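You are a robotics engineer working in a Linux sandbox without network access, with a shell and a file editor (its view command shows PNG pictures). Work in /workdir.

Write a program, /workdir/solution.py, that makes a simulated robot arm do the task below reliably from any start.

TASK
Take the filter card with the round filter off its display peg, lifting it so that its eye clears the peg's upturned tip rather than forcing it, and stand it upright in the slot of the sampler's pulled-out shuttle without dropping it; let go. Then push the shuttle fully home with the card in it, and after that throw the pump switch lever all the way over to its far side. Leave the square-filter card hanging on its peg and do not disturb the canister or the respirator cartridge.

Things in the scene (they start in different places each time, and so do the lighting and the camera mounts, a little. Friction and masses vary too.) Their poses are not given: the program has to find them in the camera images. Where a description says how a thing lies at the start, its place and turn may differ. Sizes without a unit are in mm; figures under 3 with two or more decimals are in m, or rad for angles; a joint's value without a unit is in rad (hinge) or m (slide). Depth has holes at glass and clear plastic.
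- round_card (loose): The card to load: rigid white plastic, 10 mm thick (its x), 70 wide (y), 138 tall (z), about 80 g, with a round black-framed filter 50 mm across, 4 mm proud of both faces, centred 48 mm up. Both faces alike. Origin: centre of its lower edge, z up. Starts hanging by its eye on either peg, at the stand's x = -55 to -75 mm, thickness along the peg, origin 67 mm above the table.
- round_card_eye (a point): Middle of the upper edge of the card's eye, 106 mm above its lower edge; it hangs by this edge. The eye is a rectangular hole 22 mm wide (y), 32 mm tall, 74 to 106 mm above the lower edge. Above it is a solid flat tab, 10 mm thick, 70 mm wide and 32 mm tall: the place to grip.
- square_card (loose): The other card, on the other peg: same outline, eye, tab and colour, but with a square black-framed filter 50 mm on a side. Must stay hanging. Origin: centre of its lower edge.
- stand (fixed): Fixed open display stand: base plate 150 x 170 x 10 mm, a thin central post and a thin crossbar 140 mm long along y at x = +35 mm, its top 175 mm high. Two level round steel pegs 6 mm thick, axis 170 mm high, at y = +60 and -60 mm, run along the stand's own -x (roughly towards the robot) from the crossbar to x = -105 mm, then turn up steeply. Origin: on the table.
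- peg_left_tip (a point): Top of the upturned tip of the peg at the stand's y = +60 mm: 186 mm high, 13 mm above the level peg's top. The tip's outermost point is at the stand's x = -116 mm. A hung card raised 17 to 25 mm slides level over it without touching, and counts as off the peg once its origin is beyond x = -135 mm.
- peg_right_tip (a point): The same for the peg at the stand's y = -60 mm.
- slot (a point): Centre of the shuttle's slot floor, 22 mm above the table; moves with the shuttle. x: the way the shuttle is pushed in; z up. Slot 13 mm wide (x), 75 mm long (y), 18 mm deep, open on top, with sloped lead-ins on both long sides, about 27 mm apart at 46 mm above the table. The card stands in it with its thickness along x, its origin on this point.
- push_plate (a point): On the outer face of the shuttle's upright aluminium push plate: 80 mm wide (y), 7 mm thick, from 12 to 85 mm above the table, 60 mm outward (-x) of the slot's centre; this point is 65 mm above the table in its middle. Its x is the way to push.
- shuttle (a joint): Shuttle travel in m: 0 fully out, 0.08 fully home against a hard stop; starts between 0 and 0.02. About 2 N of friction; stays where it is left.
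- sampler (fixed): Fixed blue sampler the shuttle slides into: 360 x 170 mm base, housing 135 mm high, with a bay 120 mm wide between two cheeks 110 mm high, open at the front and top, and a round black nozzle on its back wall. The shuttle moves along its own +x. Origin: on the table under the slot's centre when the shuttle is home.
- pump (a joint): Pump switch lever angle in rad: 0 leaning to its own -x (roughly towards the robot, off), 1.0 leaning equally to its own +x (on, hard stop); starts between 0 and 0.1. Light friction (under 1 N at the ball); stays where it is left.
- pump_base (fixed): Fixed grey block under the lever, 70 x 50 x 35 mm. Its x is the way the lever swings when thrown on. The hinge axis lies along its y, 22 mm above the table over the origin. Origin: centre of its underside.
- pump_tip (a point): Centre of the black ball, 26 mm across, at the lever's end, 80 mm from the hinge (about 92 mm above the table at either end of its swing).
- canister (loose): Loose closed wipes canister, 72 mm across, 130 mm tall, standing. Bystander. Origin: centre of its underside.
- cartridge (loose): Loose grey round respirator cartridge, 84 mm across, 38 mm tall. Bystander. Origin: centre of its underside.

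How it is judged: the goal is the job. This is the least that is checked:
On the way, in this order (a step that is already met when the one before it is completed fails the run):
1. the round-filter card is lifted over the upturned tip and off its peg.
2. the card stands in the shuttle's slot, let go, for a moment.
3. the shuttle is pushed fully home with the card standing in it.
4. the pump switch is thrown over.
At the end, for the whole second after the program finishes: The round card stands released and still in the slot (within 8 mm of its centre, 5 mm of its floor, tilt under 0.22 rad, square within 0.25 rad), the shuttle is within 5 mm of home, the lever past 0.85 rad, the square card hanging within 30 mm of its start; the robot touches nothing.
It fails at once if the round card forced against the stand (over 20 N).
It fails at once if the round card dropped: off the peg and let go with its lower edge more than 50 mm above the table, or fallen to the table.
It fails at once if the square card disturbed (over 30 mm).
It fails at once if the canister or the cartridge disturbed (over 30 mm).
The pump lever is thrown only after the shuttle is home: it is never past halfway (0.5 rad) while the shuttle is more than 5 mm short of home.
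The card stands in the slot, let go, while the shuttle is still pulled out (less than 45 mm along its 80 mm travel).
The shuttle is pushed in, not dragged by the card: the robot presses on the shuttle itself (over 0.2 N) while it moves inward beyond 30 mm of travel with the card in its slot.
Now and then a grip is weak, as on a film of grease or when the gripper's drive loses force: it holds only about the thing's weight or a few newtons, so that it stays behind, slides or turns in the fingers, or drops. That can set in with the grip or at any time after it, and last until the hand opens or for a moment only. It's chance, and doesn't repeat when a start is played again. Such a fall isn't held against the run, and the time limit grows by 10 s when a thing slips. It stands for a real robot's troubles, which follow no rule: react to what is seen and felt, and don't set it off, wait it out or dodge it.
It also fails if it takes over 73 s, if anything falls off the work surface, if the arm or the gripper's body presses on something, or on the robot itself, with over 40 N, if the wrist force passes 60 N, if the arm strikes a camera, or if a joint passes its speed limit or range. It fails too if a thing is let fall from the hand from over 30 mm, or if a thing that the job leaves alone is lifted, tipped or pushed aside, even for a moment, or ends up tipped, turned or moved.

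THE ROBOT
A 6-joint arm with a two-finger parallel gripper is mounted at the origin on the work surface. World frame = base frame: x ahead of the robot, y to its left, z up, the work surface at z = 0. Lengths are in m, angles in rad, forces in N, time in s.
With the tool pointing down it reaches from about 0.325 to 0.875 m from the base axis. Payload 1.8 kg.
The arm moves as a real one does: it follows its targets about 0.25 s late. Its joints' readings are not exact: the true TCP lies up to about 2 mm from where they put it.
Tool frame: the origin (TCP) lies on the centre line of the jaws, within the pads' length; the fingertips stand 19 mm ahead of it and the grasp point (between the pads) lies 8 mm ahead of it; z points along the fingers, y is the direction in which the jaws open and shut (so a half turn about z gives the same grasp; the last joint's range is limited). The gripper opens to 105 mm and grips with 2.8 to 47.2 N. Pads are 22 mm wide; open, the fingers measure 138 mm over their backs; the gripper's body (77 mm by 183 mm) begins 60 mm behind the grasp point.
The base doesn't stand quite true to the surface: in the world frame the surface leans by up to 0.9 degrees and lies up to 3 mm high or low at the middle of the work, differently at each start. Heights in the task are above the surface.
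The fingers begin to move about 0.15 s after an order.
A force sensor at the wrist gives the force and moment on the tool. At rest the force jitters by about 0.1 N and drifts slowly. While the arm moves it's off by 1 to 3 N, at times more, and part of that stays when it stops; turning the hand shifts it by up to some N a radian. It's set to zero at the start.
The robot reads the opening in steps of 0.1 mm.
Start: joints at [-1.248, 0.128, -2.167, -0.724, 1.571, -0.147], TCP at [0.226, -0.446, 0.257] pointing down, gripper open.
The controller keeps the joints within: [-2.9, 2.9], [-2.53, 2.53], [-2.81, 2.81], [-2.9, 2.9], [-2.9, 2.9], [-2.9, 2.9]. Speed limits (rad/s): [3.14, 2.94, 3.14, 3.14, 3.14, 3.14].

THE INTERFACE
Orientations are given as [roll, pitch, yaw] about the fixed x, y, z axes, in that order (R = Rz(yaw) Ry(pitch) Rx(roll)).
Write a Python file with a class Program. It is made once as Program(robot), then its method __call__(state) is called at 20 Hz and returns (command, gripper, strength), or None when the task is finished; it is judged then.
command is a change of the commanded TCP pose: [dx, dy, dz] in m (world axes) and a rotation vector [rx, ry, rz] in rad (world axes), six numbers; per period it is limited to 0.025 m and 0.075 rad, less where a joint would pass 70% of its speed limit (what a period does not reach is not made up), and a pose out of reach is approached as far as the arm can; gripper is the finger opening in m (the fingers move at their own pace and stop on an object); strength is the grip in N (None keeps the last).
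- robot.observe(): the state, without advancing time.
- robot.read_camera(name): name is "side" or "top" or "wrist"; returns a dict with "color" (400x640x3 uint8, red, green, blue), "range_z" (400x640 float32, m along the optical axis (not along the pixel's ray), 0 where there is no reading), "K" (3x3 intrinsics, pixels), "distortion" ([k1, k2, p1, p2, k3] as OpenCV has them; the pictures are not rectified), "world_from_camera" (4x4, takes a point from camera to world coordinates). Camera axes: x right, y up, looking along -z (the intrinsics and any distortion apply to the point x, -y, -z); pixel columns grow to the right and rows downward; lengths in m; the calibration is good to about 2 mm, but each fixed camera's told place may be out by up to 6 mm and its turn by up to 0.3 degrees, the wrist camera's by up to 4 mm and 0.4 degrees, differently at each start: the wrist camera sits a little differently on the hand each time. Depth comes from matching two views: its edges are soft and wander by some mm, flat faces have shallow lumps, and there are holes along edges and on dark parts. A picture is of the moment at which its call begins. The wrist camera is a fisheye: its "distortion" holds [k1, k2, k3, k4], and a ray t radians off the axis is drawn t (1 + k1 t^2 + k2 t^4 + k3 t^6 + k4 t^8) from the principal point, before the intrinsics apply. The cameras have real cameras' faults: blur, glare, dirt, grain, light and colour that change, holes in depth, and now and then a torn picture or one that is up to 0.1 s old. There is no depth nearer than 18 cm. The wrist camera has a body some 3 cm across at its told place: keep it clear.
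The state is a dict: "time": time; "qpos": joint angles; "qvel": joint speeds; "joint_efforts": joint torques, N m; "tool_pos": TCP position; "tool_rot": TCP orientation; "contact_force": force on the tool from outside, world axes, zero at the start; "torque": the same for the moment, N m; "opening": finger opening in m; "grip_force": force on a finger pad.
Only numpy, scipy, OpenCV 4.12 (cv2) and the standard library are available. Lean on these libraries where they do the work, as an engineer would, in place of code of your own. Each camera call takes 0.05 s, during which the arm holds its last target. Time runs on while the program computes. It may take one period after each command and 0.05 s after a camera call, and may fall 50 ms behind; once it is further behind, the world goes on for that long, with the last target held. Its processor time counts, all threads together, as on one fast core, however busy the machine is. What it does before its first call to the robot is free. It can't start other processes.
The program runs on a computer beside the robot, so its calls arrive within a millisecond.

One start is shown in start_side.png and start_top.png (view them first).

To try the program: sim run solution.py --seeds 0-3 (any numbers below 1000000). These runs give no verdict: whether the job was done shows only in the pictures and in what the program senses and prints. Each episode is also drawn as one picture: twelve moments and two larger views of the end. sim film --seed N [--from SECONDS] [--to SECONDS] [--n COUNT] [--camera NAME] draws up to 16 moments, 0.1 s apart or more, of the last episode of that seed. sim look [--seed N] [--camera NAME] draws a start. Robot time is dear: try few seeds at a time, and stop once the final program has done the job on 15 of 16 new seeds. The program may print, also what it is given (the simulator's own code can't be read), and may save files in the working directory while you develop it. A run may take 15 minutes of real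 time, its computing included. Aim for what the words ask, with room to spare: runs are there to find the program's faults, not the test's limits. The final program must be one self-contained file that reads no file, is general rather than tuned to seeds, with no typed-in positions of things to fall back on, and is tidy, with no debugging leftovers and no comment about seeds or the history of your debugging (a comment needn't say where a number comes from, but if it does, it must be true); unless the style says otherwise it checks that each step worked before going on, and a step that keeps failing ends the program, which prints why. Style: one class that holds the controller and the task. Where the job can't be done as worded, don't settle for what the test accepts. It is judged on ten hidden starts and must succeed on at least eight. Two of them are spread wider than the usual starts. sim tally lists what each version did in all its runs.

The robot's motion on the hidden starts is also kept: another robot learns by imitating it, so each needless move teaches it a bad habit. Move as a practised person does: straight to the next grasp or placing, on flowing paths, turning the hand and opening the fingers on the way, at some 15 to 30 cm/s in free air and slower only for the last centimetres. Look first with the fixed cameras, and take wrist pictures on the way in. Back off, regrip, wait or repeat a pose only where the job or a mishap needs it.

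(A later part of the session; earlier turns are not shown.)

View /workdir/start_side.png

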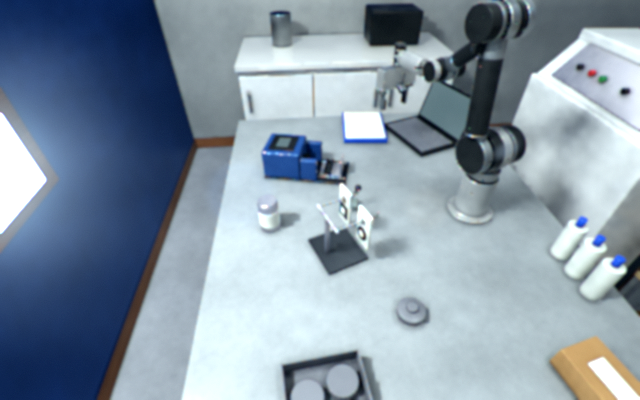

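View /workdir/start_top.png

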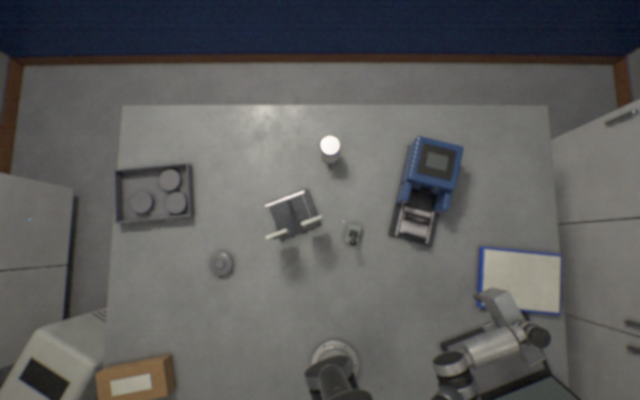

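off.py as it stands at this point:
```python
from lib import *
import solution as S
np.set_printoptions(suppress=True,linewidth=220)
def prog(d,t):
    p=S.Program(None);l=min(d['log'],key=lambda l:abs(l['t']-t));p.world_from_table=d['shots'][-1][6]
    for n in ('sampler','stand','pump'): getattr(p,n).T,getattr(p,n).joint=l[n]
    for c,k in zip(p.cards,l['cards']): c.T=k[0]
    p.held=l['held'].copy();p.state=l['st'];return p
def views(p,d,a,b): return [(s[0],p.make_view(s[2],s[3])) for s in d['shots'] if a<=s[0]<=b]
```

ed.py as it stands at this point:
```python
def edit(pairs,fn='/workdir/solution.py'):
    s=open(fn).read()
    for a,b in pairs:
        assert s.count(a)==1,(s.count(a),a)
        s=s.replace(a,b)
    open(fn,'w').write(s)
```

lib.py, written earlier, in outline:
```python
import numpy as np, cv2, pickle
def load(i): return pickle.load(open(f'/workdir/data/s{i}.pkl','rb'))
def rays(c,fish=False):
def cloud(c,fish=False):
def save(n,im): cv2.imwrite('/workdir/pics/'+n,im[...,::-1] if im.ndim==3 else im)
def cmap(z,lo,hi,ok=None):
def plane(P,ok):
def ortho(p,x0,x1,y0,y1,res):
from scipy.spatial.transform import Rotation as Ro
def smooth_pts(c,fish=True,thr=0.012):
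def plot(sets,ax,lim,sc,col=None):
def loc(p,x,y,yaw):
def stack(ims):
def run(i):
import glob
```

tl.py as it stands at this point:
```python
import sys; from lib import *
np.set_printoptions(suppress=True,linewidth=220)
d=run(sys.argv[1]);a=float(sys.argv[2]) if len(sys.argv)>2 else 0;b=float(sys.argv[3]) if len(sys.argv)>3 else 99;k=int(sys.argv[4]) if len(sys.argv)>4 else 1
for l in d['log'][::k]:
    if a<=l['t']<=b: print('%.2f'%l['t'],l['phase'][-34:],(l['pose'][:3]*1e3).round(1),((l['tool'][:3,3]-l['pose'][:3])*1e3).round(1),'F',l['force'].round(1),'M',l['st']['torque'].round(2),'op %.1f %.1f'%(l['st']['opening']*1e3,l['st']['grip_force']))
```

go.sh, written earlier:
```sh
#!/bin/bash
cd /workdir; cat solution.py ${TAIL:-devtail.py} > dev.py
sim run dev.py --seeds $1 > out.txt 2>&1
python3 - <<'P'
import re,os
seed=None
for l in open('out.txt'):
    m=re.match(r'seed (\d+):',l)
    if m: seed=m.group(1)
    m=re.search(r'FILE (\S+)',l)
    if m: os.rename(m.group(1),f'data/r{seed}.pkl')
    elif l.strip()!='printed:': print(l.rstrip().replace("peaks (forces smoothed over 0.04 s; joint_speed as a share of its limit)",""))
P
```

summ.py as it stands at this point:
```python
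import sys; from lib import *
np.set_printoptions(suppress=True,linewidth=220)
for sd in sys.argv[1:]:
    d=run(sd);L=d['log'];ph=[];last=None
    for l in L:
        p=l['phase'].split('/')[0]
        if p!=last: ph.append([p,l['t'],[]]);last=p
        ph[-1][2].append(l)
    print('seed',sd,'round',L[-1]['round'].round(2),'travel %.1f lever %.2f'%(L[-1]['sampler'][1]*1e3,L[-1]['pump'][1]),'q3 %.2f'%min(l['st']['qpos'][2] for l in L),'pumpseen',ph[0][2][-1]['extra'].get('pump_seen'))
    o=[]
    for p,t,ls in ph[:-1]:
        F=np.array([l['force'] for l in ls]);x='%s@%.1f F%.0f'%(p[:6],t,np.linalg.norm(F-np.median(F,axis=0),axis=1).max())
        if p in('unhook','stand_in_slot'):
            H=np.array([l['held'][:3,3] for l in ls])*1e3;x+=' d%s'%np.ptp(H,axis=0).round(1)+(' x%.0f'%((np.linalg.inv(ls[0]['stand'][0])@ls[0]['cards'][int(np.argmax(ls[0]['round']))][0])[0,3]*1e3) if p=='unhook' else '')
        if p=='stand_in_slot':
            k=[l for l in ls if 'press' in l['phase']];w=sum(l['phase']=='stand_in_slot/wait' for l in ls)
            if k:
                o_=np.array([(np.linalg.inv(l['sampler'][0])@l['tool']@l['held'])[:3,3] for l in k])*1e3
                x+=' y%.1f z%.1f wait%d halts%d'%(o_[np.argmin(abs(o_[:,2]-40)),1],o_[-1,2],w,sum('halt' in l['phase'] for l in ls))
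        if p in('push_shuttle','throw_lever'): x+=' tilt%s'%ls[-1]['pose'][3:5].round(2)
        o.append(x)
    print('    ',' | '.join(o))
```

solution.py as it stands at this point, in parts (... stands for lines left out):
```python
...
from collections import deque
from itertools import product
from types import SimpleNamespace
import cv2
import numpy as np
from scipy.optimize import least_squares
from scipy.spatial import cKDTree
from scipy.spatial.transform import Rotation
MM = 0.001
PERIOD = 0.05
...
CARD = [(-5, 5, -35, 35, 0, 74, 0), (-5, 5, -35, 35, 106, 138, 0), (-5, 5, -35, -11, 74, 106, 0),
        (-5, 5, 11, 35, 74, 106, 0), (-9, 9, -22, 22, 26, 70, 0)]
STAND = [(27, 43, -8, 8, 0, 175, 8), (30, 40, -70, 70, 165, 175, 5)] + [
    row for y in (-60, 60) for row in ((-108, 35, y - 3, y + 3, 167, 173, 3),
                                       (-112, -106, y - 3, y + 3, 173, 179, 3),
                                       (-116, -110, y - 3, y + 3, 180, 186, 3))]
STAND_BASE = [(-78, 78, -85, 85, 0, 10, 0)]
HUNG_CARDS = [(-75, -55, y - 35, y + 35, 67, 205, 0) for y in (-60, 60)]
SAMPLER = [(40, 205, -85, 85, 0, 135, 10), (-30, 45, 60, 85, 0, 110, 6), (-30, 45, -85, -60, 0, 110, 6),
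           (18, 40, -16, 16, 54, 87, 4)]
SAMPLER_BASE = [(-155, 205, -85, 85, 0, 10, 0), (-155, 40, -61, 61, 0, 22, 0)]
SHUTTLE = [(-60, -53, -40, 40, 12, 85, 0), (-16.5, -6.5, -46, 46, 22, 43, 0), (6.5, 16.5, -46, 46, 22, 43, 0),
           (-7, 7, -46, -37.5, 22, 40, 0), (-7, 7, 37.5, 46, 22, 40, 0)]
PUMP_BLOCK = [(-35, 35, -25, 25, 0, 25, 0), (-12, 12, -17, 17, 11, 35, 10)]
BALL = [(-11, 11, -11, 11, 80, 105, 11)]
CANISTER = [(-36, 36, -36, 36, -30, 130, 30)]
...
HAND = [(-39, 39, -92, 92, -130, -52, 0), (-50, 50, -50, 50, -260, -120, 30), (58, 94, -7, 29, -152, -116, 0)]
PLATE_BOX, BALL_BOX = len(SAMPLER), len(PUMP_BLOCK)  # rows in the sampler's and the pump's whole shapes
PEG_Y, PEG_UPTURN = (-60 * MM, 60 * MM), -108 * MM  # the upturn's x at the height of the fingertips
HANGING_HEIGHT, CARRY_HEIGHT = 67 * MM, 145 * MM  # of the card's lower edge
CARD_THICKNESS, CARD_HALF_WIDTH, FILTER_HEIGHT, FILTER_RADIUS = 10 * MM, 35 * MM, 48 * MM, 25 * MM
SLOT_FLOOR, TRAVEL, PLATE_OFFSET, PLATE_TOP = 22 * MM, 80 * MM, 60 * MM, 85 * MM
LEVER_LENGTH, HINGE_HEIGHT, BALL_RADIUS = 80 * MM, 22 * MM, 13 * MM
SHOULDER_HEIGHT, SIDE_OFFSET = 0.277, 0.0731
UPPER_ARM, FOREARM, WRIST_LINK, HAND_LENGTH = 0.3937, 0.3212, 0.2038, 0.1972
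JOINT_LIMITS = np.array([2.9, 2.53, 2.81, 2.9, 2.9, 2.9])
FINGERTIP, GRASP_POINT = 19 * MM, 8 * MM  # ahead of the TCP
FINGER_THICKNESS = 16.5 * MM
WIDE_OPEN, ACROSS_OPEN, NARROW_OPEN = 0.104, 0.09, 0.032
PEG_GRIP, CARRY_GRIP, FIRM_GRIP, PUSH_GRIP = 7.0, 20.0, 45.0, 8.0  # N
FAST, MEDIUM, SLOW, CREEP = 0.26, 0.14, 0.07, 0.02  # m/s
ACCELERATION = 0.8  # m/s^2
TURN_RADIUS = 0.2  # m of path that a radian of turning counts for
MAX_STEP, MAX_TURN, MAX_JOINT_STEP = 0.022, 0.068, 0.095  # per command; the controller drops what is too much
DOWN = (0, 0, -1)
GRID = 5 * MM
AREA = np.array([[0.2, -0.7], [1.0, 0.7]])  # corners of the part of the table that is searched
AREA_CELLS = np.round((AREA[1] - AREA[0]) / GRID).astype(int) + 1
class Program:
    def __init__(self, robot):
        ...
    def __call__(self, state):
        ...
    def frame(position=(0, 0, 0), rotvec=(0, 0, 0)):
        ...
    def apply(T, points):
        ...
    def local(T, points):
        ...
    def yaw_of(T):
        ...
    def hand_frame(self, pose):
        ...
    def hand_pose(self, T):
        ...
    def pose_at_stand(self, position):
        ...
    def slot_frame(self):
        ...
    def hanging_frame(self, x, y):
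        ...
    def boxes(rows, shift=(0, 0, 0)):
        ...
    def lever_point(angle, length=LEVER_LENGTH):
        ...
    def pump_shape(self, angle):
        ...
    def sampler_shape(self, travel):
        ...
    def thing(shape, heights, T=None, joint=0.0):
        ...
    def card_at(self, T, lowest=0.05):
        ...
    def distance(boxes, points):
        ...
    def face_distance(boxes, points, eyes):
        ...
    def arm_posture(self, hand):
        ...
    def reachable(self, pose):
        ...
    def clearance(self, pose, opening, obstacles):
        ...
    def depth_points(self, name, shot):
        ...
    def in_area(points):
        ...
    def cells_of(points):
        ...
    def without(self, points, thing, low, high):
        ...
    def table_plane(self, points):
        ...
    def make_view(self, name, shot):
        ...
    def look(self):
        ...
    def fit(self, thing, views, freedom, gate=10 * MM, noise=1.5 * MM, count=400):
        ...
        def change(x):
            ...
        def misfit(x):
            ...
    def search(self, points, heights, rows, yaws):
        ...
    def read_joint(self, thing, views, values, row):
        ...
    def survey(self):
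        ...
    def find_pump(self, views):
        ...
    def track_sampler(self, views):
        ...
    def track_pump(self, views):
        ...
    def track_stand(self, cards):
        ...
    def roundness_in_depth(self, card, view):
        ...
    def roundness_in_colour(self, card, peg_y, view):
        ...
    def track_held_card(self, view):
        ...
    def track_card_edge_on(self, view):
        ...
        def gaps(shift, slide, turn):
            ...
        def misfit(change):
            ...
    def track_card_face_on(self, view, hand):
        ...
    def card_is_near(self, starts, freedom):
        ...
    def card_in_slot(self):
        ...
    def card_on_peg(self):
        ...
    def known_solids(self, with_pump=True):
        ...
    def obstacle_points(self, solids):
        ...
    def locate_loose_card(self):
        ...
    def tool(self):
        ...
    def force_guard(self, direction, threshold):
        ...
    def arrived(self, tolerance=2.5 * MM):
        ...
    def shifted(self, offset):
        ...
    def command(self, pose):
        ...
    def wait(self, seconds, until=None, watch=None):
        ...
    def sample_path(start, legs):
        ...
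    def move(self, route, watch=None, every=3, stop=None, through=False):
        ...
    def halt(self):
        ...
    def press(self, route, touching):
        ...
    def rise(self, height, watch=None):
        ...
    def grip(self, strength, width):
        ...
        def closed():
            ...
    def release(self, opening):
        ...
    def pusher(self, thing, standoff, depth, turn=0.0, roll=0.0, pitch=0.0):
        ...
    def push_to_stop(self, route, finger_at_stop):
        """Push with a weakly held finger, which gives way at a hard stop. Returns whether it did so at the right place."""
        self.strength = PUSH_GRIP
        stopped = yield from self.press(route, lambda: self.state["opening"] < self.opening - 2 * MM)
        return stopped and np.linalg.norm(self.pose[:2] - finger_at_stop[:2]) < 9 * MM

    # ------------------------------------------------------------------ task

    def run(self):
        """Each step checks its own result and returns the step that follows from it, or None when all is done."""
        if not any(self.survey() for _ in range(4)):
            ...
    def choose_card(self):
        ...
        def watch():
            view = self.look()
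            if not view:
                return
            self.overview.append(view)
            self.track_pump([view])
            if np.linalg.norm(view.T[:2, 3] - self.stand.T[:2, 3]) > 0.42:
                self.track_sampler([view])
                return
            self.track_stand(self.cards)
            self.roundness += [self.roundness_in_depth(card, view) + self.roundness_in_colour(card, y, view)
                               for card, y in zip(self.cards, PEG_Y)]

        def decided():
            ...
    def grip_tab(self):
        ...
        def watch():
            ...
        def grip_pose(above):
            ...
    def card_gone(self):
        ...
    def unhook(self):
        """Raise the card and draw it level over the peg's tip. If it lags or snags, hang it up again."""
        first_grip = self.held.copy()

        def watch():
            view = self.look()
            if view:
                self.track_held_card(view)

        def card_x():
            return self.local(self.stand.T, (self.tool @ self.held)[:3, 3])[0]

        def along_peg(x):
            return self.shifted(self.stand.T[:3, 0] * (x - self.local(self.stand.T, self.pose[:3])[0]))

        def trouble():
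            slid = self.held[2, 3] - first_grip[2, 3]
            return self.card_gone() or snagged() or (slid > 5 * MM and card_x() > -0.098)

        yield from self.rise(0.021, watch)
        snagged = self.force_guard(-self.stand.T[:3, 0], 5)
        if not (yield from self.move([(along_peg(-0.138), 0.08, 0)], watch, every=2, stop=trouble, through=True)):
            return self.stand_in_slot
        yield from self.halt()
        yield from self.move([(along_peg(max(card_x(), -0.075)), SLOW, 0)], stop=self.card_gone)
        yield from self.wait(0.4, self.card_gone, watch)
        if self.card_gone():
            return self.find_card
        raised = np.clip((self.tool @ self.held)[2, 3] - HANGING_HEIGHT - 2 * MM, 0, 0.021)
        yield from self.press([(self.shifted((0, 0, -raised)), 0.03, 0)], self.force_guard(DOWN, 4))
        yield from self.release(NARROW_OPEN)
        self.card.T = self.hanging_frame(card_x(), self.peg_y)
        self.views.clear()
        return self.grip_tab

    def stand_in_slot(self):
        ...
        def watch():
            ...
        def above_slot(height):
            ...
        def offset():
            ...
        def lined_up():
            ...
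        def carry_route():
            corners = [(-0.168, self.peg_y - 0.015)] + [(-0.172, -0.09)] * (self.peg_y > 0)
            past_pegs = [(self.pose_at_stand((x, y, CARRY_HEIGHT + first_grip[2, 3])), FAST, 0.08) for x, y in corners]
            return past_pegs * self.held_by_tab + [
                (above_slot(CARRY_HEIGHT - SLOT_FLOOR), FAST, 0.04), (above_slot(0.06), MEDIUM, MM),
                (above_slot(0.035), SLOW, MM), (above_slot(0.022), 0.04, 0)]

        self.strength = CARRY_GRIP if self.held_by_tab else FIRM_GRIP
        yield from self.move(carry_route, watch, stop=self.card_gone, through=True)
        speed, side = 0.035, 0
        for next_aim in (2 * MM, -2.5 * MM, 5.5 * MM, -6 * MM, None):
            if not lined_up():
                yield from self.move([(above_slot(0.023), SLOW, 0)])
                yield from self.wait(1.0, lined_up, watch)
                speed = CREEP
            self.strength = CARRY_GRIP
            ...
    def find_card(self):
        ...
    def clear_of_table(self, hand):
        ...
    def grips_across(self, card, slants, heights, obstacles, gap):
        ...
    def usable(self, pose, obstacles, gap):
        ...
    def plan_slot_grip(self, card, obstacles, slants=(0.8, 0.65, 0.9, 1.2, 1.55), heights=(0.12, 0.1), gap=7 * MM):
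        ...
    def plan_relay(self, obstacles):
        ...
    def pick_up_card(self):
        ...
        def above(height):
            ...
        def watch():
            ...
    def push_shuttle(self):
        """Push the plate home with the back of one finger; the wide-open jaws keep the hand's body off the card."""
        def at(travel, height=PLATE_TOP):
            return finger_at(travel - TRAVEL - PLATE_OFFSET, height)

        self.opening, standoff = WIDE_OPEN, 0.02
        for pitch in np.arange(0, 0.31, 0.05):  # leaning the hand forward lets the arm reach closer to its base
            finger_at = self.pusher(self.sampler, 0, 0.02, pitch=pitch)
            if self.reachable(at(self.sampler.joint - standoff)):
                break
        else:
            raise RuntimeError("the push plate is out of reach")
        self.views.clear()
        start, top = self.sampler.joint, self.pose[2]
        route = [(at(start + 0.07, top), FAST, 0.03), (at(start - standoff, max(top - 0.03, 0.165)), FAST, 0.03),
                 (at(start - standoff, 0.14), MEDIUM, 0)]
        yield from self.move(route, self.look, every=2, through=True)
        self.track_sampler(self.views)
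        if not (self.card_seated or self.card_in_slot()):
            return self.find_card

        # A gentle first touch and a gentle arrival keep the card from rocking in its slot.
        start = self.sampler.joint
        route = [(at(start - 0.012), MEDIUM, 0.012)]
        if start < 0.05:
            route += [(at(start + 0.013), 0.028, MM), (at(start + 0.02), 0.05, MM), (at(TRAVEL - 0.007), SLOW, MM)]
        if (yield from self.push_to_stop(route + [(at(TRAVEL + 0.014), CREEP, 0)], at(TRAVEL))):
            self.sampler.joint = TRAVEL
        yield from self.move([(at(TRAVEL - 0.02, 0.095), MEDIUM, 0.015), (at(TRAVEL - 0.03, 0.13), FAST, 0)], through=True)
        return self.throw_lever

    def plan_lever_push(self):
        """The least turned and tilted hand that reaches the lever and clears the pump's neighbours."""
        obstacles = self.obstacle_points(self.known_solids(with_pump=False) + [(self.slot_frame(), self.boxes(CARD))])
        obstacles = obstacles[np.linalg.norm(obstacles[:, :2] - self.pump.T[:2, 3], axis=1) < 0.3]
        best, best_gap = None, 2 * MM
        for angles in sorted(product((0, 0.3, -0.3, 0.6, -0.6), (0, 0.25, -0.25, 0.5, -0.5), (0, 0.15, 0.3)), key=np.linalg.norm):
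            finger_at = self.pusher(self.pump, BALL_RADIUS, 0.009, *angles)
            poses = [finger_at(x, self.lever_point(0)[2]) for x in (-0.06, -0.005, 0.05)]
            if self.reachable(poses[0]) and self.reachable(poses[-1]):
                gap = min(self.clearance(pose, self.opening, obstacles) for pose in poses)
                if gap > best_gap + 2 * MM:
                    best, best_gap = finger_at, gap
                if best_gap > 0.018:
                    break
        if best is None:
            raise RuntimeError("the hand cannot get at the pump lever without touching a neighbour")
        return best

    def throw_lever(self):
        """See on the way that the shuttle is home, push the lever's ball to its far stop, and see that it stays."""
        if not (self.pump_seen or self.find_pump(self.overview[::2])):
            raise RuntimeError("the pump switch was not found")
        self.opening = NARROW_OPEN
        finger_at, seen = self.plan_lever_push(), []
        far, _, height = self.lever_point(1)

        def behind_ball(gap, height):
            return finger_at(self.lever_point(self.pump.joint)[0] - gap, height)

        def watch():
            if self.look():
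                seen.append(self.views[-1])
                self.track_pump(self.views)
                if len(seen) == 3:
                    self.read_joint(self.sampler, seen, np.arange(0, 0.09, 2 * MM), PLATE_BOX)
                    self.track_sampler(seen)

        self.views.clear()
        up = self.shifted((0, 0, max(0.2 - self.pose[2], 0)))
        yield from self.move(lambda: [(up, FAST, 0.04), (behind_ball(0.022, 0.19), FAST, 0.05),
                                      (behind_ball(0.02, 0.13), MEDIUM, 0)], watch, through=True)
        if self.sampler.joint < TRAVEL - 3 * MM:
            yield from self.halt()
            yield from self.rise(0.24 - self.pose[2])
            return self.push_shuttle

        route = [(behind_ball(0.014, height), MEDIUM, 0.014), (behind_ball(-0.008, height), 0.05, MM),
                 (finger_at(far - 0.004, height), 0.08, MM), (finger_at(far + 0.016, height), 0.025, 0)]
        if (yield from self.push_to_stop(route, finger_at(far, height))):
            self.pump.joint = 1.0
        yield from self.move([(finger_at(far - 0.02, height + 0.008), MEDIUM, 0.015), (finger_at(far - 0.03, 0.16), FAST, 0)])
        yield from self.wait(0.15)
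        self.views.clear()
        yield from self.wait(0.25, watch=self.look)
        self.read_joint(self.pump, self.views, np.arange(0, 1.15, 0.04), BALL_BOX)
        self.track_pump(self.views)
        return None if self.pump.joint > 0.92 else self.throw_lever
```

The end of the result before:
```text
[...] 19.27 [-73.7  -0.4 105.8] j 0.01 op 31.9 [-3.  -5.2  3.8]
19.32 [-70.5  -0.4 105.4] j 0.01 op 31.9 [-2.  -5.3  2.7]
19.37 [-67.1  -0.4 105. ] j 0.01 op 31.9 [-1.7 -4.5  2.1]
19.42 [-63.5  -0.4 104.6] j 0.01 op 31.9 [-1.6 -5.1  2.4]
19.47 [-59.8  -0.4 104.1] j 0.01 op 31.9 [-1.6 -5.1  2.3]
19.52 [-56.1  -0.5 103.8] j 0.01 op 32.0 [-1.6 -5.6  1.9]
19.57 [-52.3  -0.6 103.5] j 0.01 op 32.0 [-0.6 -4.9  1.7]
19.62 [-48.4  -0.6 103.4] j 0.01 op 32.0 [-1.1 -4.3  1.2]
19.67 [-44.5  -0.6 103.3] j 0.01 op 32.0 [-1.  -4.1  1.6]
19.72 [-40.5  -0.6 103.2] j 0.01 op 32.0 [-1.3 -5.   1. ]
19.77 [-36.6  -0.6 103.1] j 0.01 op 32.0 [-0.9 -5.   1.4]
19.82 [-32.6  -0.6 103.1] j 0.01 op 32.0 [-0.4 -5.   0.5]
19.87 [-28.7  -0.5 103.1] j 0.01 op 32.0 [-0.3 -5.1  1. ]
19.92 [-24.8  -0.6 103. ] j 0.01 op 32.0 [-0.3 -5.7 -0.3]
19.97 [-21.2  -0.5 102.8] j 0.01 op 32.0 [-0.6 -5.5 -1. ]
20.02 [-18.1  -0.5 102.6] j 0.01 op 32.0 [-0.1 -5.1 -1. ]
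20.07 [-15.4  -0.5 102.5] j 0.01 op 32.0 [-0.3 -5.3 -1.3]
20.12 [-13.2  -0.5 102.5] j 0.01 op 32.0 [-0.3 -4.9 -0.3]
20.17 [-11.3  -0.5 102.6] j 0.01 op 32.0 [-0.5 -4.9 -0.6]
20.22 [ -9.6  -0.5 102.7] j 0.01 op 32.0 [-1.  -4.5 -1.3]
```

```bash
cd /workdir && ls data; cat > rp.py <<'E'
import sys
from off import *
def replay(sd,variant):
    d=run(sd);L=d['log'];p=prog(d,0);
    end=[l for l in L if l['phase'].startswith('grip_tab')]
    truth=int(np.argmax(L[-1]['round']));out=[]
    fin=end[min(len(end)-1,40)]
    for s in d['shots']:
        if s[2]!='wrist' or s[0]>end[0]['t']+0.5: continue
        v=p.make_view(s[2],s[3])
        if not v: continue
        p.views.append(v);dist=np.linalg.norm(v.T[:2,3]-p.stand.T[:2,3])
        if dist>variant['far']: continue
        for _ in range(variant['n']): p.track_stand(p.cards)
        D=[p.roundness_in_depth(c,v) for c in p.cards];C=[p.roundness_in_colour(c,y,v) for c,y in zip(p.cards,S.PEG_Y)]
        e=p.local(fin['cards'][truth][0],p.cards[truth].T[:3,3])*1e3
        out.append((s[0],dist,D[truth],D[1-truth],C[truth],C[1-truth],e[0],e[1]))
    return np.array(out)
if __name__=='__main__':
  np.set_printoptions(precision=2)
  for sd in sys.argv[1:]:
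    for var in (dict(far=.42,n=1),dict(far=.5,n=1)):
        print(sd,var);print(replay(sd,var))
E
python3 rp.py 101
```

```text
ex.pkl
ex0.pkl
r0
r1
r10
r100
r101
r102
r103
r104
r105
r106
r107
r11
r2
r20
r21
r22
r23
r24
r25
r26
r27
r28
r29
r3
r4
r5
r6
r7
r8
r9
s0.pkl
s1.pkl
s10.pkl
s11.pkl
s12.pkl
s13.pkl
s14.pkl
s15.pkl
s16.pkl
s17.pkl
s18.pkl
s19.pkl
s2.pkl
s3.pkl
s4.pkl
s5.pkl
s6.pkl
s7.pkl
s8.pkl
s9.pkl
101 {'far': 0.42, 'n': 1}
[[  2.47   0.37   0.11   0.     0.22   0.02  -3.31 -10.11]
 [  2.67   0.33   0.     0.     0.21  -0.    -2.53 -10.34]
 [  2.87   0.29   0.     0.2    0.1    0.03  -2.07  -6.08]
 [  3.07   0.25   0.2   -0.04   0.08  -0.17  -1.74   0.29]
 [  3.27   0.23   0.19  -0.13   0.09  -0.19  -1.21   0.2 ]
 [  3.47   0.21   0.09  -0.15   0.21  -0.24  -0.95   0.84]
 [  3.67   0.18   0.2   -0.2    0.18  -0.24  -0.49  -0.59]]
101 {'far': 0.5, 'n': 1}
[[ 2.07  0.47  0.15 -0.17  0.18 -0.19 -4.92  0.89]
 [ 2.27  0.42  0.13 -0.12  0.18 -0.25 -4.73  1.17]
 [ 2.47  0.37  0.15  0.05  0.14 -0.24 -4.59  1.18]
 [ 2.67  0.33  0.2   0.    0.15 -0.22 -2.78  0.51]
 [ 2.87  0.29  0.2  -0.2   0.12 -0.24 -1.95  0.5 ]
 [ 3.07  0.25  0.2  -0.13  0.09 -0.2  -1.55  0.29]
 [ 3.27  0.23  0.19 -0.14  0.08 -0.18 -1.36  0.36]
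 [ 3.47  0.21  0.09 -0.13  0.19 -0.22 -0.78  0.03]
 [ 3.67  0.18  0.2  -0.2   0.2  -0.22 -0.51  0.12]]
```

```bash
cd /workdir && cat > rq.py <<'E'
from rp import *
np.set_printoptions(precision=1)
for sd in [*range(0,12),*range(20,30),*range(100,108)]:
  try:
    d=run(sd);L=d['log'];end=[l for l in L if l['phase'].startswith('grip_tab')];fin=end[min(len(end)-1,40)];tr=int(np.argmax(L[-1]['round']))
    e=S.Program.local(fin['cards'][tr][0],L[0]['cards'][tr][0][:3,3])*1e3
    o='%3d coarse ey %5.1f yaw %5.2f'%(sd,e[1],S.Program.yaw_of(np.linalg.inv(fin['stand'][0])@L[0]['stand'][0]))
    for var in (dict(far=.42,n=1),dict(far=.5,n=1)):
        r=replay(sd,var);m=r[:,2]-r[:,3]+r[:,4]-r[:,5];c=np.cumsum(m);k=np.argmax(c>.75)
        o+=' | ey %4.1f worst %5.2f sum %.2f dec t%.2f d%.2f'%(abs(r[:,7]).max(),m.min(),c[-1],r[k,0],r[k,1])
    print(o)
  except Exception as x: print(sd,'err',x)
E
python3 rq.py
```

```text
0 err list index out of range
1 err list index out of range
2 err list index out of range
3 err list index out of range
4 err list index out of range
5 err list index out of range
6 err list index out of range
7 err list index out of range
8 err list index out of range
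9 err list index out of range
10 err list index out of range
11 err list index out of range
 20 coarse ey -10.6 yaw  0.06 | ey  2.6 worst  0.26 sum 1.95 dec t3.06 d0.29 | ey  4.0 worst  0.35 sum 3.18 dec t2.46 d0.43
21 err list index out of range
22 err list index out of range
23 err list index out of range
 24 coarse ey  -5.8 yaw  0.04 | ey  2.4 worst  0.42 sum 3.08 dec t2.56 d0.33 | ey  3.7 worst  0.40 sum 4.17 dec t2.16 d0.42
 25 coarse ey   3.2 yaw  0.03 | ey  3.7 worst  0.11 sum 3.60 dec t3.21 d0.25 | ey  3.7 worst  0.03 sum 3.70 dec t3.21 d0.25
 26 coarse ey   2.4 yaw -0.04 | ey  1.6 worst  0.52 sum 2.69 dec t2.37 d0.40 | ey  2.2 worst  0.56 sum 3.41 dec t2.37 d0.40
 27 coarse ey  -3.8 yaw -0.08 | ey  1.9 worst  0.38 sum 1.83 dec t2.03 d0.36 | ey  2.1 worst  0.10 sum 1.85 dec t2.03 d0.36
 28 coarse ey  -3.5 yaw  0.08 | ey  1.7 worst  0.07 sum 8.73 dec t3.32 d0.26 | ey  1.8 worst  0.00 sum 8.06 dec t3.52 d0.22
 29 coarse ey  -2.9 yaw -0.01 | ey  2.3 worst  0.03 sum 1.53 dec t2.65 d0.29 | ey  2.8 worst  0.32 sum 3.86 dec t2.05 d0.45
100 coarse ey  -7.1 yaw -0.04 | ey  3.0 worst -0.07 sum 0.90 dec t2.82 d0.23 | ey  2.8 worst  0.12 sum 2.33 dec t2.42 d0.33
101 coarse ey  -6.4 yaw  0.10 | ey 10.3 worst -0.12 sum 2.98 dec t3.07 d0.25 | ey  1.2 worst  0.49 sum 5.88 dec t2.27 d0.42
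102 coarse ey  -7.3 yaw  0.03 | ey  1.9 worst  0.19 sum 1.73 dec t2.85 d0.31 | ey  1.5 worst  0.10 sum 1.91 dec t2.85 d0.31
103 coarse ey   5.4 yaw -0.01 | ey  1.3 worst  0.43 sum 2.20 dec t2.29 d0.36 | ey  1.3 worst  0.44 sum 3.71 dec t1.89 d0.44
104 coarse ey  -1.5 yaw  0.03 | ey  1.5 worst  0.09 sum 2.42 dec t2.68 d0.26 | ey  2.0 worst  0.10 sum 2.54 dec t2.68 d0.26
105 coarse ey  -9.1 yaw -0.03 | ey  9.7 worst  0.11 sum 1.25 dec t2.92 d0.29 | ey  1.9 worst  0.49 sum 4.32 dec t2.33 d0.43
106 coarse ey  -5.9 yaw -0.06 | ey  1.5 worst  0.47 sum 2.41 dec t2.32 d0.37 | ey  1.2 worst  0.45 sum 3.52 dec t1.92 d0.45
107 coarse ey  -2.6 yaw -0.02 | ey  0.8 worst  0.58 sum 2.65 dec t2.31 d0.36 | ey  1.0 worst  0.57 sum 3.18 dec t2.11 d0.41
```

```bash
cd /workdir && cat > rq.py <<'E'
from off import *
MM=.001
def ts(self,cards,g,fr,fy):
    before = self.stand.T
    self.fit(self.stand, self.views, fr, gate=g, count=200)
    for card in self.cards: card.T = self.stand.T @ np.linalg.inv(before) @ card.T
    for card in cards: self.fit(card, self.views, (0.01, fy, 0, 0, 0, 0.05, 0), gate=15 * MM, count=300)
V=[(.01,(.005,.005,0,0,0,.03,0),.002),(.016,(.01,.01,0,0,0,.08,0),.002),(.016,(.01,.01,0,0,0,.08,0),.005),(.022,(.01,.01,0,0,0,.08,0),.005)]
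rng=np.random.default_rng(1);R=[[] for _ in V]
for sd in [20,*range(24,30),*range(100,108)]:
    d=run(sd);L=d['log'];end=[l for l in L if l['phase'].startswith('grip_tab')];fin=end[min(len(end)-1,40)];tr=int(np.argmax(L[-1]['round']))
    p=prog(d,0);vs=[v for t,v in views(p,d,0.01,end[0]['t']+.7) if v and v.shot['K'][0,0]==d['shots'][-1][3]['K'][0,0]]
    for rep in range(4):
      P=S.Program.frame((*rng.normal(0,.004,2),0),(0,0,rng.normal(0,.05)))
      for k,var in enumerate(V):
        p=prog(d,0);p.stand.T=p.stand.T@P
        for c,y in zip(p.cards,S.PEG_Y): c.T=p.hanging_frame(-.065,y)
        E=[];m=[]
        for v in vs:
            p.views.append(v)
            if np.linalg.norm(v.T[:2,3]-p.stand.T[:2,3])>.5: continue
            ts(p,p.cards,*var)
            r=[p.roundness_in_depth(c,v)+p.roundness_in_colour(c,y,v) for c,y in zip(p.cards,S.PEG_Y)];m.append(r[tr]-r[1-tr])
            E.append(abs(p.local(fin['cards'][tr][0],p.cards[tr].T[:3,3])[1])*1e3)
        R[k].append((E[0],E[1],E[-1],np.cumsum(m).min(),np.mean(m),abs(S.Program.yaw_of(np.linalg.inv(fin['stand'][0])@p.stand.T))))
np.set_printoptions(precision=3)
for r in R: r=np.array(r);print('mean',r.mean(0),'max',r.max(0),'min',r.min(0)[3:5])
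E
python3 rq.py
```

```text
mean [2.464 1.868 0.673 0.376 0.496 0.026] max [11.082  6.82   1.952  0.74   0.666  0.138] min [-0.056  0.259]
mean [2.473 1.928 1.031 0.381 0.476 0.027] max [17.033 13.231 11.62   0.726  0.675  0.24 ] min [-0.036  0.171]
mean [2.371 1.877 1.026 0.376 0.479 0.025] max [12.752 10.884 11.72   0.719  0.678  0.122] min [-0.034  0.175]
mean [2.062 1.633 1.675 0.392 0.461 0.044] max [ 9.18   7.155 13.513  0.735  0.662  0.263] min [-0.1    0.129]
```

```bash
cd /workdir && python3 - <<'E'
from ed import edit
edit([
("self.stand.T[:2, 3]) > 0.42:","self.stand.T[:2, 3]) > 0.5:"),
("[(along_peg(-0.138), 0.08, 0)]","[(along_peg(-0.15), 0.085, 0)]"),
("""        yield from self.move(carry_route, watch, stop=self.card_gone, through=True)
""","""        if (yield from self.move(carry_route, watch, stop=self.card_gone, through=True)):
            return self.find_card
"""),
("""        return stopped and np.linalg.norm(self.pose[:2] - finger_at_stop[:2]) < 9 * MM
""","""        return stopped and np.linalg.norm(self.pose[:2] - finger_at_stop[:2]) < 9 * MM

    def back_off(self, thing, height, through=False):
        \"\"\"Curve back and up from a thing that was pushed along its x.\"\"\"
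        first, second = (self.shifted(thing.T[:3, :3] @ offset) for offset in ((-0.02, 0, 0.01), (-0.03, 0, height)))
        yield from self.move([(first, MEDIUM, 0.015), (second, FAST, 0)], through=through)
"""),
("""        yield from self.move([(at(TRAVEL - 0.02, 0.095), MEDIUM, 0.015), (at(TRAVEL - 0.03, 0.13), FAST, 0)], through=True)
""","""        yield from self.back_off(self.sampler, 0.045, through=True)
"""),
("""            poses = [finger_at(x, self.lever_point(0)[2]) for x in (-0.06, -0.005, 0.05)]
""","""            poses = [finger_at(x, height) for x, height in ((-0.06, 0.085), (-0.04, 0.085), (0, 0.098), (0.05, 0.09))]
"""),
("""        far, _, height = self.lever_point(1)

        def behind_ball(gap, height):
            return finger_at(self.lever_point(self.pump.joint)[0] - gap, height)
""","""
        def at_ball(angle, ahead=0.0, above=0.0):
            x, _, z = self.lever_point(angle)
            return finger_at(x + ahead, z + above)
"""),
("""        yield from self.move(lambda: [(up, FAST, 0.04), (behind_ball(0.022, 0.19), FAST, 0.05),
                                      (behind_ball(0.02, 0.13), MEDIUM, 0)], watch, through=True)
""","""        yield from self.move(lambda: [(up, FAST, 0.04), (at_ball(self.pump.joint, -0.022, 0.096), FAST, 0.05),
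                                      (at_ball(self.pump.joint, -0.02, 0.036), MEDIUM, 0)], watch, through=True)
"""),
("""        route = [(behind_ball(0.014, height), MEDIUM, 0.014), (behind_ball(-0.008, height), 0.05, MM),
                 (finger_at(far - 0.004, height), 0.08, MM), (finger_at(far + 0.016, height), 0.025, 0)]
        if (yield from self.push_to_stop(route, finger_at(far, height))):
            self.pump.joint = 1.0
        yield from self.move([(finger_at(far - 0.02, height + 0.008), MEDIUM, 0.015), (finger_at(far - 0.03, 0.16), FAST, 0)])
""","""        # The finger rises with the ball: pushed level, the ball would rub on it and could jam against the hinge.
        start = self.pump.joint
        if start < 0.3:
            route = [(at_ball(start, -0.016, -0.009), MEDIUM, 0.012), (at_ball(start, -0.002, -0.009), 0.05, 0.004),
                     (at_ball(0.38), 0.06, 0.015)]
        else:
            route = [(at_ball(start, -0.016), MEDIUM, 0.012)]
        route += [(at_ball(1, -0.004), 0.08, MM), (at_ball(1, 0.016), 0.025, 0)]
        if (yield from self.push_to_stop(route, at_ball(1))):
            self.pump.joint = 1.0
        yield from self.back_off(self.pump, 0.068)
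"""),
])
E
cat > lv.py <<'E'
import sys
from lib import *
np.set_printoptions(suppress=True,linewidth=220,precision=1)
for sd in sys.argv[1:]:
  d=run(sd);print(sd);ls=[l for l in d['log'] if l['phase'].startswith('throw_lever/push')]
  F0=np.median([l['force'] for l in ls[:8]],axis=0)
  for l in ls[8::3]+ls[-1:]:
        T=np.linalg.inv(l['pump'][0])@l['tool']
        print('  %.2f'%l['t'],T[:3,3]*1e3,'op %.1f'%(l['st']['opening']*1e3),l['pump'][0][:3,:3].T@(l['force']-F0))
E
./go.sh 101-102 | grep -v drawn; python3 summ.py 101 102; python3 lv.py 101 102; cat v.py | head -40
```

```text
seed 101: ran (23.17 s, 0.12 s of it while the program computed)
  : {'wrist_N': 22.87, 'joint_speed': 0.24}
seed 102: ran (23.76 s, 0.16 s of it while the program computed)
  : {'wrist_N': 24.18, 'joint_speed': 0.31}
2 run
seed 101 round [ 0.52 -0.66] travel 80.2 lever 1.01 q3 -2.45 pumpseen True
     choose@0.0 F3 | grip_t@2.2 F3 | unhook@5.0 F5 d[1.3 0.5 0.7] x-56 | stand_@6.7 F9 d[0.7 0.3 1.1] y-0.2 z21.8 wait0 halts1 | push_s@11.7 F17 tilt[0. 0.] | throw_@16.0 F22 tilt[0. 0.]
seed 102 round [ 0.71 -0.31] travel 80.1 lever 1.00 q3 -2.60 pumpseen True
     choose@0.0 F2 | grip_t@2.9 F2 | unhook@5.3 F5 d[1.2 0.8 1.1] x-55 | stand_@6.9 F8 d[0.7 0.7 1.3] y-0.1 z21.6 wait0 halts1 | push_s@12.5 F21 tilt[0. 0.] | throw_@17.0 F25 tilt[0.1  0.11]
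101
  18.52 [-98.8   0.1 121. ] op 32.0 [ 0.3 -1.4 -0.3]
  18.68 [-99.5   0.4 102.9] op 32.0 [ 0.3 -0.5 -0.3]
  18.82 [-94.9   0.2  96.2] op 32.0 [-0.5 -0.5 -0.2]
  18.98 [-84.2  -0.4  98.6] op 32.0 [ 1.  -0.1 -0. ]
  19.12 [-78.4  -0.4  98. ] op 31.9 [-4.7 -1.2  4.1]
  19.27 [-71.1  -0.3 100.7] op 31.9 [-2.  -0.8  1.3]
  19.43 [-62.3  -0.4 106. ] op 32.0 [-0.8 -0.4 -1. ]
  19.57 [-52.7  -0.4 109.5] op 32.0 [-0.7  0.1 -1. ]
  19.73 [-40.4  -0.7 113.2] op 32.0 [-1.7 -0.6 -0.4]
  19.88 [-29.3  -0.7 109.8] op 32.0 [-0.6 -0.3  0.7]
  20.02 [-19.1  -0.6 105.1] op 32.0 [-0.1 -0.4  0.4]
  20.18 [-11.9  -0.6 103.1] op 32.0 [-0.7 -0.1 -0.3]
  20.32 [ -7.3  -0.5 102.8] op 32.0 [-1.3 -0.1 -1.3]
  20.48 [ -4.   -0.5 102.6] op 30.5 [-16.   -0.9  10.5]
  20.52 [ -3.   -0.5 102.7] op 28.4 [-16.1  -0.5   9.7]
102
  19.11 [-91.7   0.9 128.9] op 32.0 [ 0.4  0.7 -0.7]
  19.26 [-90.3   1.4 112.2] op 32.0 [ 0.  -0.3 -0.8]
  19.41 [-89.8   1.3 104.3] op 32.0 [-0.2 -0.1 -0.1]
  19.56 [-80.7   1.8 105.9] op 32.0 [1.  0.6 0.6]
  19.71 [-72.7   1.1 106.9] op 31.6 [-13.5   2.7  19.8]
  19.86 [-64.5   1.2 111.1] op 31.8 [-3.5  2.8  5.8]
  20.01 [-55.9   0.6 113.8] op 31.9 [-1.8  1.2  2. ]
  20.16 [-44.6   0.2 117.1] op 32.0 [ 0.2 -0.  -0.8]
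  20.31 [-32.1   0.3 117.6] op 32.0 [-0.4  0.4  1.5]
  20.46 [-21.4  -0.1 113.2] op 32.0 [-0.  -0.   0.6]
  20.61 [-12.4  -0.3 110.3] op 32.0 [-0.3  0.3  0.8]
  20.76 [ -7.   -0.4 109.6] op 32.0 [-1.2  0.5 -1.3]
  20.91 [ -2.5  -0.3 109.9] op 32.0 [-1.1 -0.3 -1.2]
  21.06 [  0.2  -0.2 109.5] op 30.4 [-14.4  -1.8  11.9]
  21.11 [  1.   -0.2 109.3] op 28.6 [-14.1  -1.9  11.5]
from off import *
import time
d=run(22);p=prog(d,5);print('IK err',max(abs(p.arm_posture(l['tool'])[0]-l['st']['qpos']).max() for l in d['log']))
# feasibility of pick-ups and of lever pushes over the recorded starts
class R:
    def __init__(s,d): s.d=d
    def read_camera(s,n): return s.d[n][0]
rng=np.random.default_rng(0);ok=n=r2=ng=tm=0;o=[]
for i in range(20):
    p=S.Program(R(load(i)));assert p.survey();p.other_card=p.cards[0];p.card=p.cards[1];p.pose=np.r_[0.4,0,0.27,0,0,1.57];p.opening=0.032
    t=time.process_time();f=p.plan_lever_push();q=f(0,0.09);o.append('%s %.2f %dms'%(q[3:5].round(2),q[5]-1.57-p.yaw_of(p.pump.T),(time.process_time()-t)*1e3))
    ob=p.obstacle_points(p.known_solids())
    for k in range(12):
        a=p.apply(p.stand.T,(-0.17,-0.05,0));b=p.slot_frame()[:3,3];c=a+(b-a)*rng.uniform(0,1)+rng.normal(0,0.04,3);h=rng.uniform(-np.pi,np.pi)
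        up=np.array([np.cos(h),np.sin(h),0]);T=np.eye(4);T[:3]=np.c_[(0,0,1),np.cross(up,(0,0,1)),up,np.r_[c[:2],0.009]-0.069*up]
        if p.distance(p.boxes(S.CARD),p.local(T,ob)).min()<0.008: continue
        p.card.T=T;n+=1
        t=time.process_time()
        if p.plan_slot_grip(T,ob): ok+=1
        else:
            try: p.plan_relay(ob);r2+=1
            except RuntimeError: ng+=not list(p.grips_across(T,(0,.3,-.3,.6,-.6),(.07,.095,.04,.12,.015),ob,.006))
        tm=max(tm,time.process_time()-t)
print(ok,r2,'nogrip',ng,n,tm)
```

```bash
cd /workdir && python3 tl.py 102 19.2 20.0 1; sim film --seed 102 --from 19.5 --to 20.1 --n 4 --camera side
```

```text
19.21 hrow_lever/push_to_stop/press/move [382.6 -43.8 102.2] [-5.6  6.4 14.6] F [ 1.3 -1.2 -0.7] M [-0.05 -0.07  0.  ] op 32.0 0.0
19.26 hrow_lever/push_to_stop/press/move [384.4 -45.4 102.5] [-6.7  7.8  9.7] F [-0.  -0.5 -0.7] M [-0.07 -0.11 -0.01] op 32.0 0.0
19.31 hrow_lever/push_to_stop/press/move [386.2 -47.  103.3] [-8.2  9.2  5.3] F [ 0.5 -0.7 -0.5] M [-0.06 -0.08 -0.  ] op 32.0 0.0
19.36 hrow_lever/push_to_stop/press/move [388.2 -48.7 104.7] [-10.   10.9   1.4] F [ 0.5 -0.8 -0.6] M [-0.06 -0.09 -0.01] op 32.0 0.0
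19.41 hrow_lever/push_to_stop/press/move [390.1 -50.4 106.3] [-12.   12.4  -2. ] F [-0.1 -0.1  0. ] M [-0.03 -0.05 -0.  ] op 32.0 0.0
19.46 hrow_lever/push_to_stop/press/move [392.  -52.1 107.9] [-13.1  13.1  -4.4] F [-0.3  0.  -0.4] M [-0.03 -0.04 -0.01] op 32.0 0.0
19.51 hrow_lever/push_to_stop/press/move [393.9 -53.8 109.4] [-12.4  12.8  -5.3] F [ 0.6 -0.1 -0. ] M [-0.04 -0.06 -0.  ] op 32.0 0.0
19.56 hrow_lever/push_to_stop/press/move [395.9 -55.5 110.9] [-10.7  11.9  -5.1] F [ 1.3 -0.5  0.7] M [-0.05 -0.09 -0.  ] op 32.0 0.0
19.61 hrow_lever/push_to_stop/press/move [397.9 -57.3 112.3] [-10.   11.3  -5.6] F [ 1.3 -0.2  0.8] M [-0.07 -0.1  -0.  ] op 32.0 0.0
19.66 hrow_lever/push_to_stop/press/move [399.9 -59.1 113.5] [-10.7  11.1  -6.9] F [ 0.5 -0.3  0.2] M [-0.07 -0.08 -0.  ] op 32.0 0.0
19.71 hrow_lever/push_to_stop/press/move [402.1 -61.  114.5] [-11.3  11.5  -7.6] F [-8.1 10.8 19.9] M [1.89 1.37 0.  ] op 31.6 8.2
19.76 hrow_lever/push_to_stop/press/move [404.2 -63.  115.2] [-11.4  11.7  -7. ] F [-9.3  9.5 20.6] M [1.61 1.58 0.  ] op 31.0 8.3
19.81 hrow_lever/push_to_stop/press/move [406.4 -64.9 115.7] [-11.4  11.9  -5.8] F [-9.6  7.1 21.7] M [1.26 1.68 0.  ] op 31.4 7.9
19.86 hrow_lever/push_to_stop/press/move [409.4 -67.6 115.9] [-12.5  12.6  -4.8] F [-0.6  4.2  5.9] M [0.71 0.18 0.  ] op 31.8 2.4
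19.91 hrow_lever/push_to_stop/press/move [412.4 -70.2 115.7] [-13.5  13.4  -3.5] F [-0.4  3.4  4.3] M [0.55 0.11 0.  ] op 31.9 1.8
19.96 hrow_lever/push_to_stop/press/move [415.4 -72.8 115.1] [-14.4  14.   -2. ] F [-0.4  2.3  2.4] M [ 0.38  0.02 -0.  ] op 31.9 1.2
picture: /workdir/pics/part_2_102.png
```

View /workdir/pics/part_2_102.png

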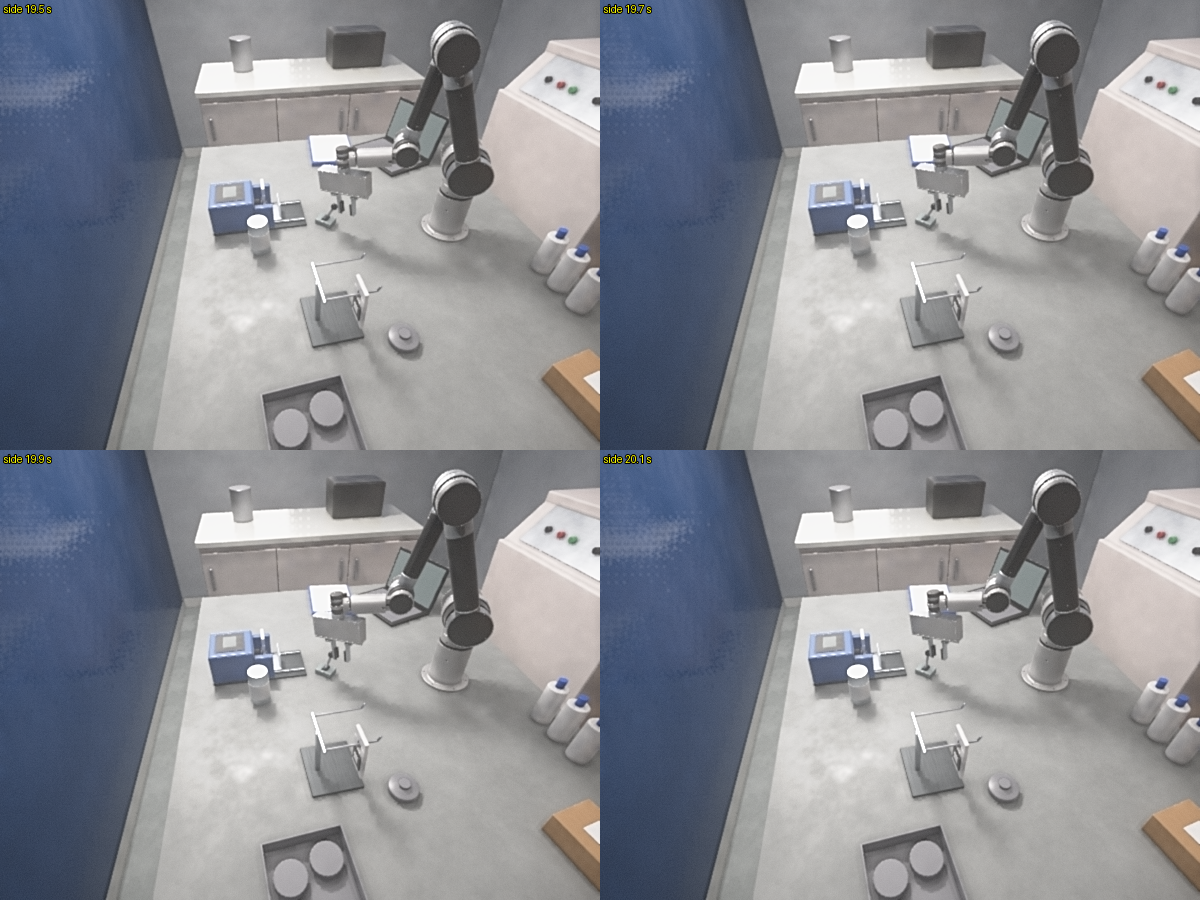

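```bash
cd /workdir && sim film --seed 102 --from 19.6 --to 19.9 --n 2 --camera wrist; python3 - <<'E'
from off import *
import cv2
d=run(102);s=[s for s in d['shots'] if s[2]=='wrist'][-1];p=prog(d,s[0]);sh=s[3]
cam=np.linalg.inv(sh['world_from_camera'])@p.world_from_table@p.tool
# rectified view of the plane x=+11 mm in the tool frame
z,y=np.mgrid[-60:30:.15,-60:60:.15]*1e-3
P=np.c_[np.full(z.size,.011),y.ravel(),z.ravel()]
r=p.apply(cam,P)*(1,-1,-1)
px=cv2.fisheye.projectPoints(r[None],np.zeros(3),np.zeros(3),sh['K'],np.array(sh['distortion'],float))[0].reshape(*z.shape,2).astype(np.float32)
im=cv2.remap(sh['color'],px,None,cv2.INTER_CUBIC)[:,:,::-1].copy()
for k in range(-60,30,10): cv2.line(im,(0,int((k+60)/.15)),(20,int((k+60)/.15)),(0,0,255));cv2.putText(im,str(k),(22,int((k+60)/.15)+4),0,.4,(0,0,255))
for k in range(-60,60,10): cv2.line(im,(int((k+60)/.15),580),(int((k+60)/.15),600),(0,0,255))
cv2.imwrite('pics/a.png',im)
E
```

View /workdir/pics/a.png

```text
picture: /workdir/pics/part_3_102.png
```

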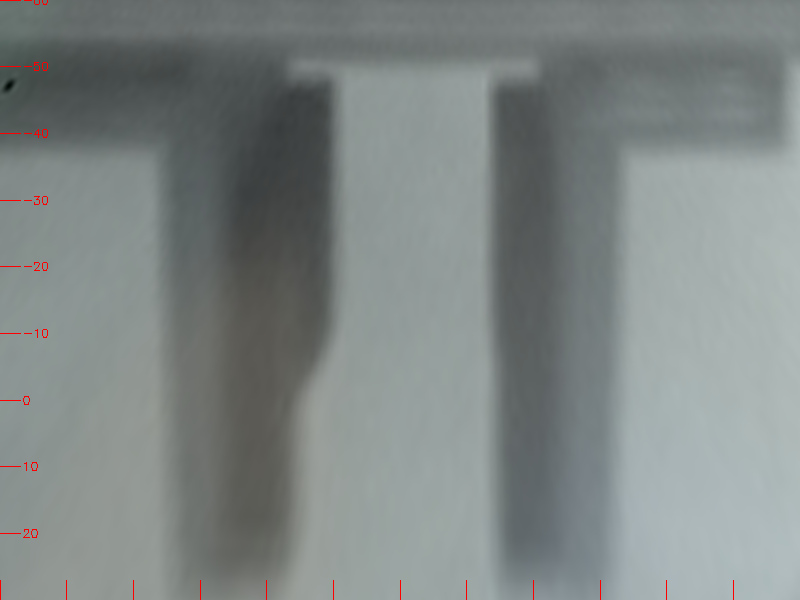

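```bash
cd /workdir && python3 - <<'E'
from ed import edit
edit([
("""        self.strength = PUSH_GRIP
        stopped = yield from self.press(route, lambda: self.state["opening"] < self.opening - 2 * MM)
        return stopped and np.linalg.norm(self.pose[:2] - finger_at_stop[:2]) < 9 * MM
""","""        def from_stop():
            return np.linalg.norm(self.tool[:2, 3] - finger_at_stop[:2])

        def gave_way():
            return self.opening - self.state["opening"] > (2 * MM if from_stop() < 0.02 else 10 * MM)

        self.strength = PUSH_GRIP
        return (yield from self.press(route, gave_way)) and from_stop() < 10 * MM
"""),
("""            route = [(at_ball(start, -0.016, -0.009), MEDIUM, 0.012), (at_ball(start, -0.002, -0.009), 0.05, 0.004),
                     (at_ball(0.38), 0.06, 0.015)]""","""            route = [(at_ball(start, -0.016, -0.013), MEDIUM, 0.012), (at_ball(start, -0.001, -0.013), 0.05, 0.004),
                     (at_ball(0.36, 0, 0.002), 0.06, 0.008)]"""),
("((-0.06, 0.085), (-0.04, 0.085), (0, 0.098), (0.05, 0.09))","((-0.06, 0.082), (-0.037, 0.082), (0, 0.098), (0.05, 0.09))"),
])
E
echo "print('\n'.join(o))" >> v.py; python3 v.py; ./go.sh 102 | grep -v drawn; python3 summ.py 102; python3 lv.py 102
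```

```text
IK err 0.0003645016428892589
28 72 nogrip 3 103 0.25750497900000013
[0.03 0.15] 0.00 19ms
[ 0. -0.] 0.00 20ms
[ 0. -0.] 0.00 25ms
[-0.28 -0.09] 0.00 25ms
[ 0. -0.] 0.00 22ms
[ 0. -0.] 0.00 22ms
[ 0. -0.] 0.00 17ms
[0.06 0.14] 0.00 20ms
[ 0. -0.] 0.00 18ms
[0.08 0.13] 0.00 20ms
[ 0.25 -0.02] 0.00 22ms
[ 0. -0.] 0.00 17ms
[0.23 0.11] 0.00 43ms
[ 0. -0.] 0.00 30ms
[ 0. -0.] 0.00 213ms
[ 0. -0.] 0.00 21ms
[ 0. -0.] 0.00 18ms
[-0.01  0.15] 0.00 23ms
[-0.25  0.3 ] 0.00 23ms
[ 0. -0.] 0.00 19ms
seed 102: ran (23.88 s, 0.08 s of it while the program computed)
  : {'wrist_N': 21.75, 'joint_speed': 0.34}
1 run
seed 102 round [ 0.72 -0.34] travel 80.0 lever 1.00 q3 -2.60 pumpseen True
     choose@0.0 F2 | grip_t@3.0 F2 | unhook@5.3 F5 d[1.6 0.5 1.2] x-55 | stand_@6.9 F8 d[0.7 1.  1.3] y-0.4 z21.6 wait0 halts1 | push_s@12.5 F21 tilt[0. 0.] | throw_@17.0 F20 tilt[0.1  0.11]
102
  19.23 [-91.6   0.8 122.2] op 32.0 [-0.   0.6 -0.2]
  19.38 [-90.2   1.2 106.4] op 32.0 [-0.4 -0.4 -0.2]
  19.53 [-89.6   1.   99.7] op 32.0 [-0.6  0.6 -0.1]
  19.68 [-79.3   1.8 102.1] op 32.0 [0.1 0.5 0.8]
  19.83 [-73.1   0.8 103.6] op 31.9 [-2.7  3.9  2.9]
  19.98 [-65.5  -0.1 110.3] op 32.0 [-1.1  0.1 -0.2]
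  20.13 [-57.4  -0.1 116.6] op 32.0 [-0.8 -0.2  0. ]
  20.28 [-47.4   0.1 120.2] op 32.0 [-1.1 -0.1 -0.2]
  20.43 [-35.8   0.5 119.9] op 32.0 [-1.2 -0.1  2.1]
  20.58 [-25.5  -0.1 114.8] op 32.0 [-1.2 -0.2  1.7]
  20.73 [-15.2  -0.3 111.2] op 32.0 [-0.8  0.5  0.5]
  20.88 [ -8.7  -0.4 109.8] op 32.0 [-1.2  0.4 -0.5]
  21.03 [ -4.2  -0.4 109.8] op 32.0 [-1.   0.  -0.8]
  21.18 [ -1.   -0.3 109.5] op 31.7 [-14.7  -0.5  13.9]
  21.23 [ -0.2  -0.3 109.4] op 29.9 [-14.5  -2.1  12.2]
```

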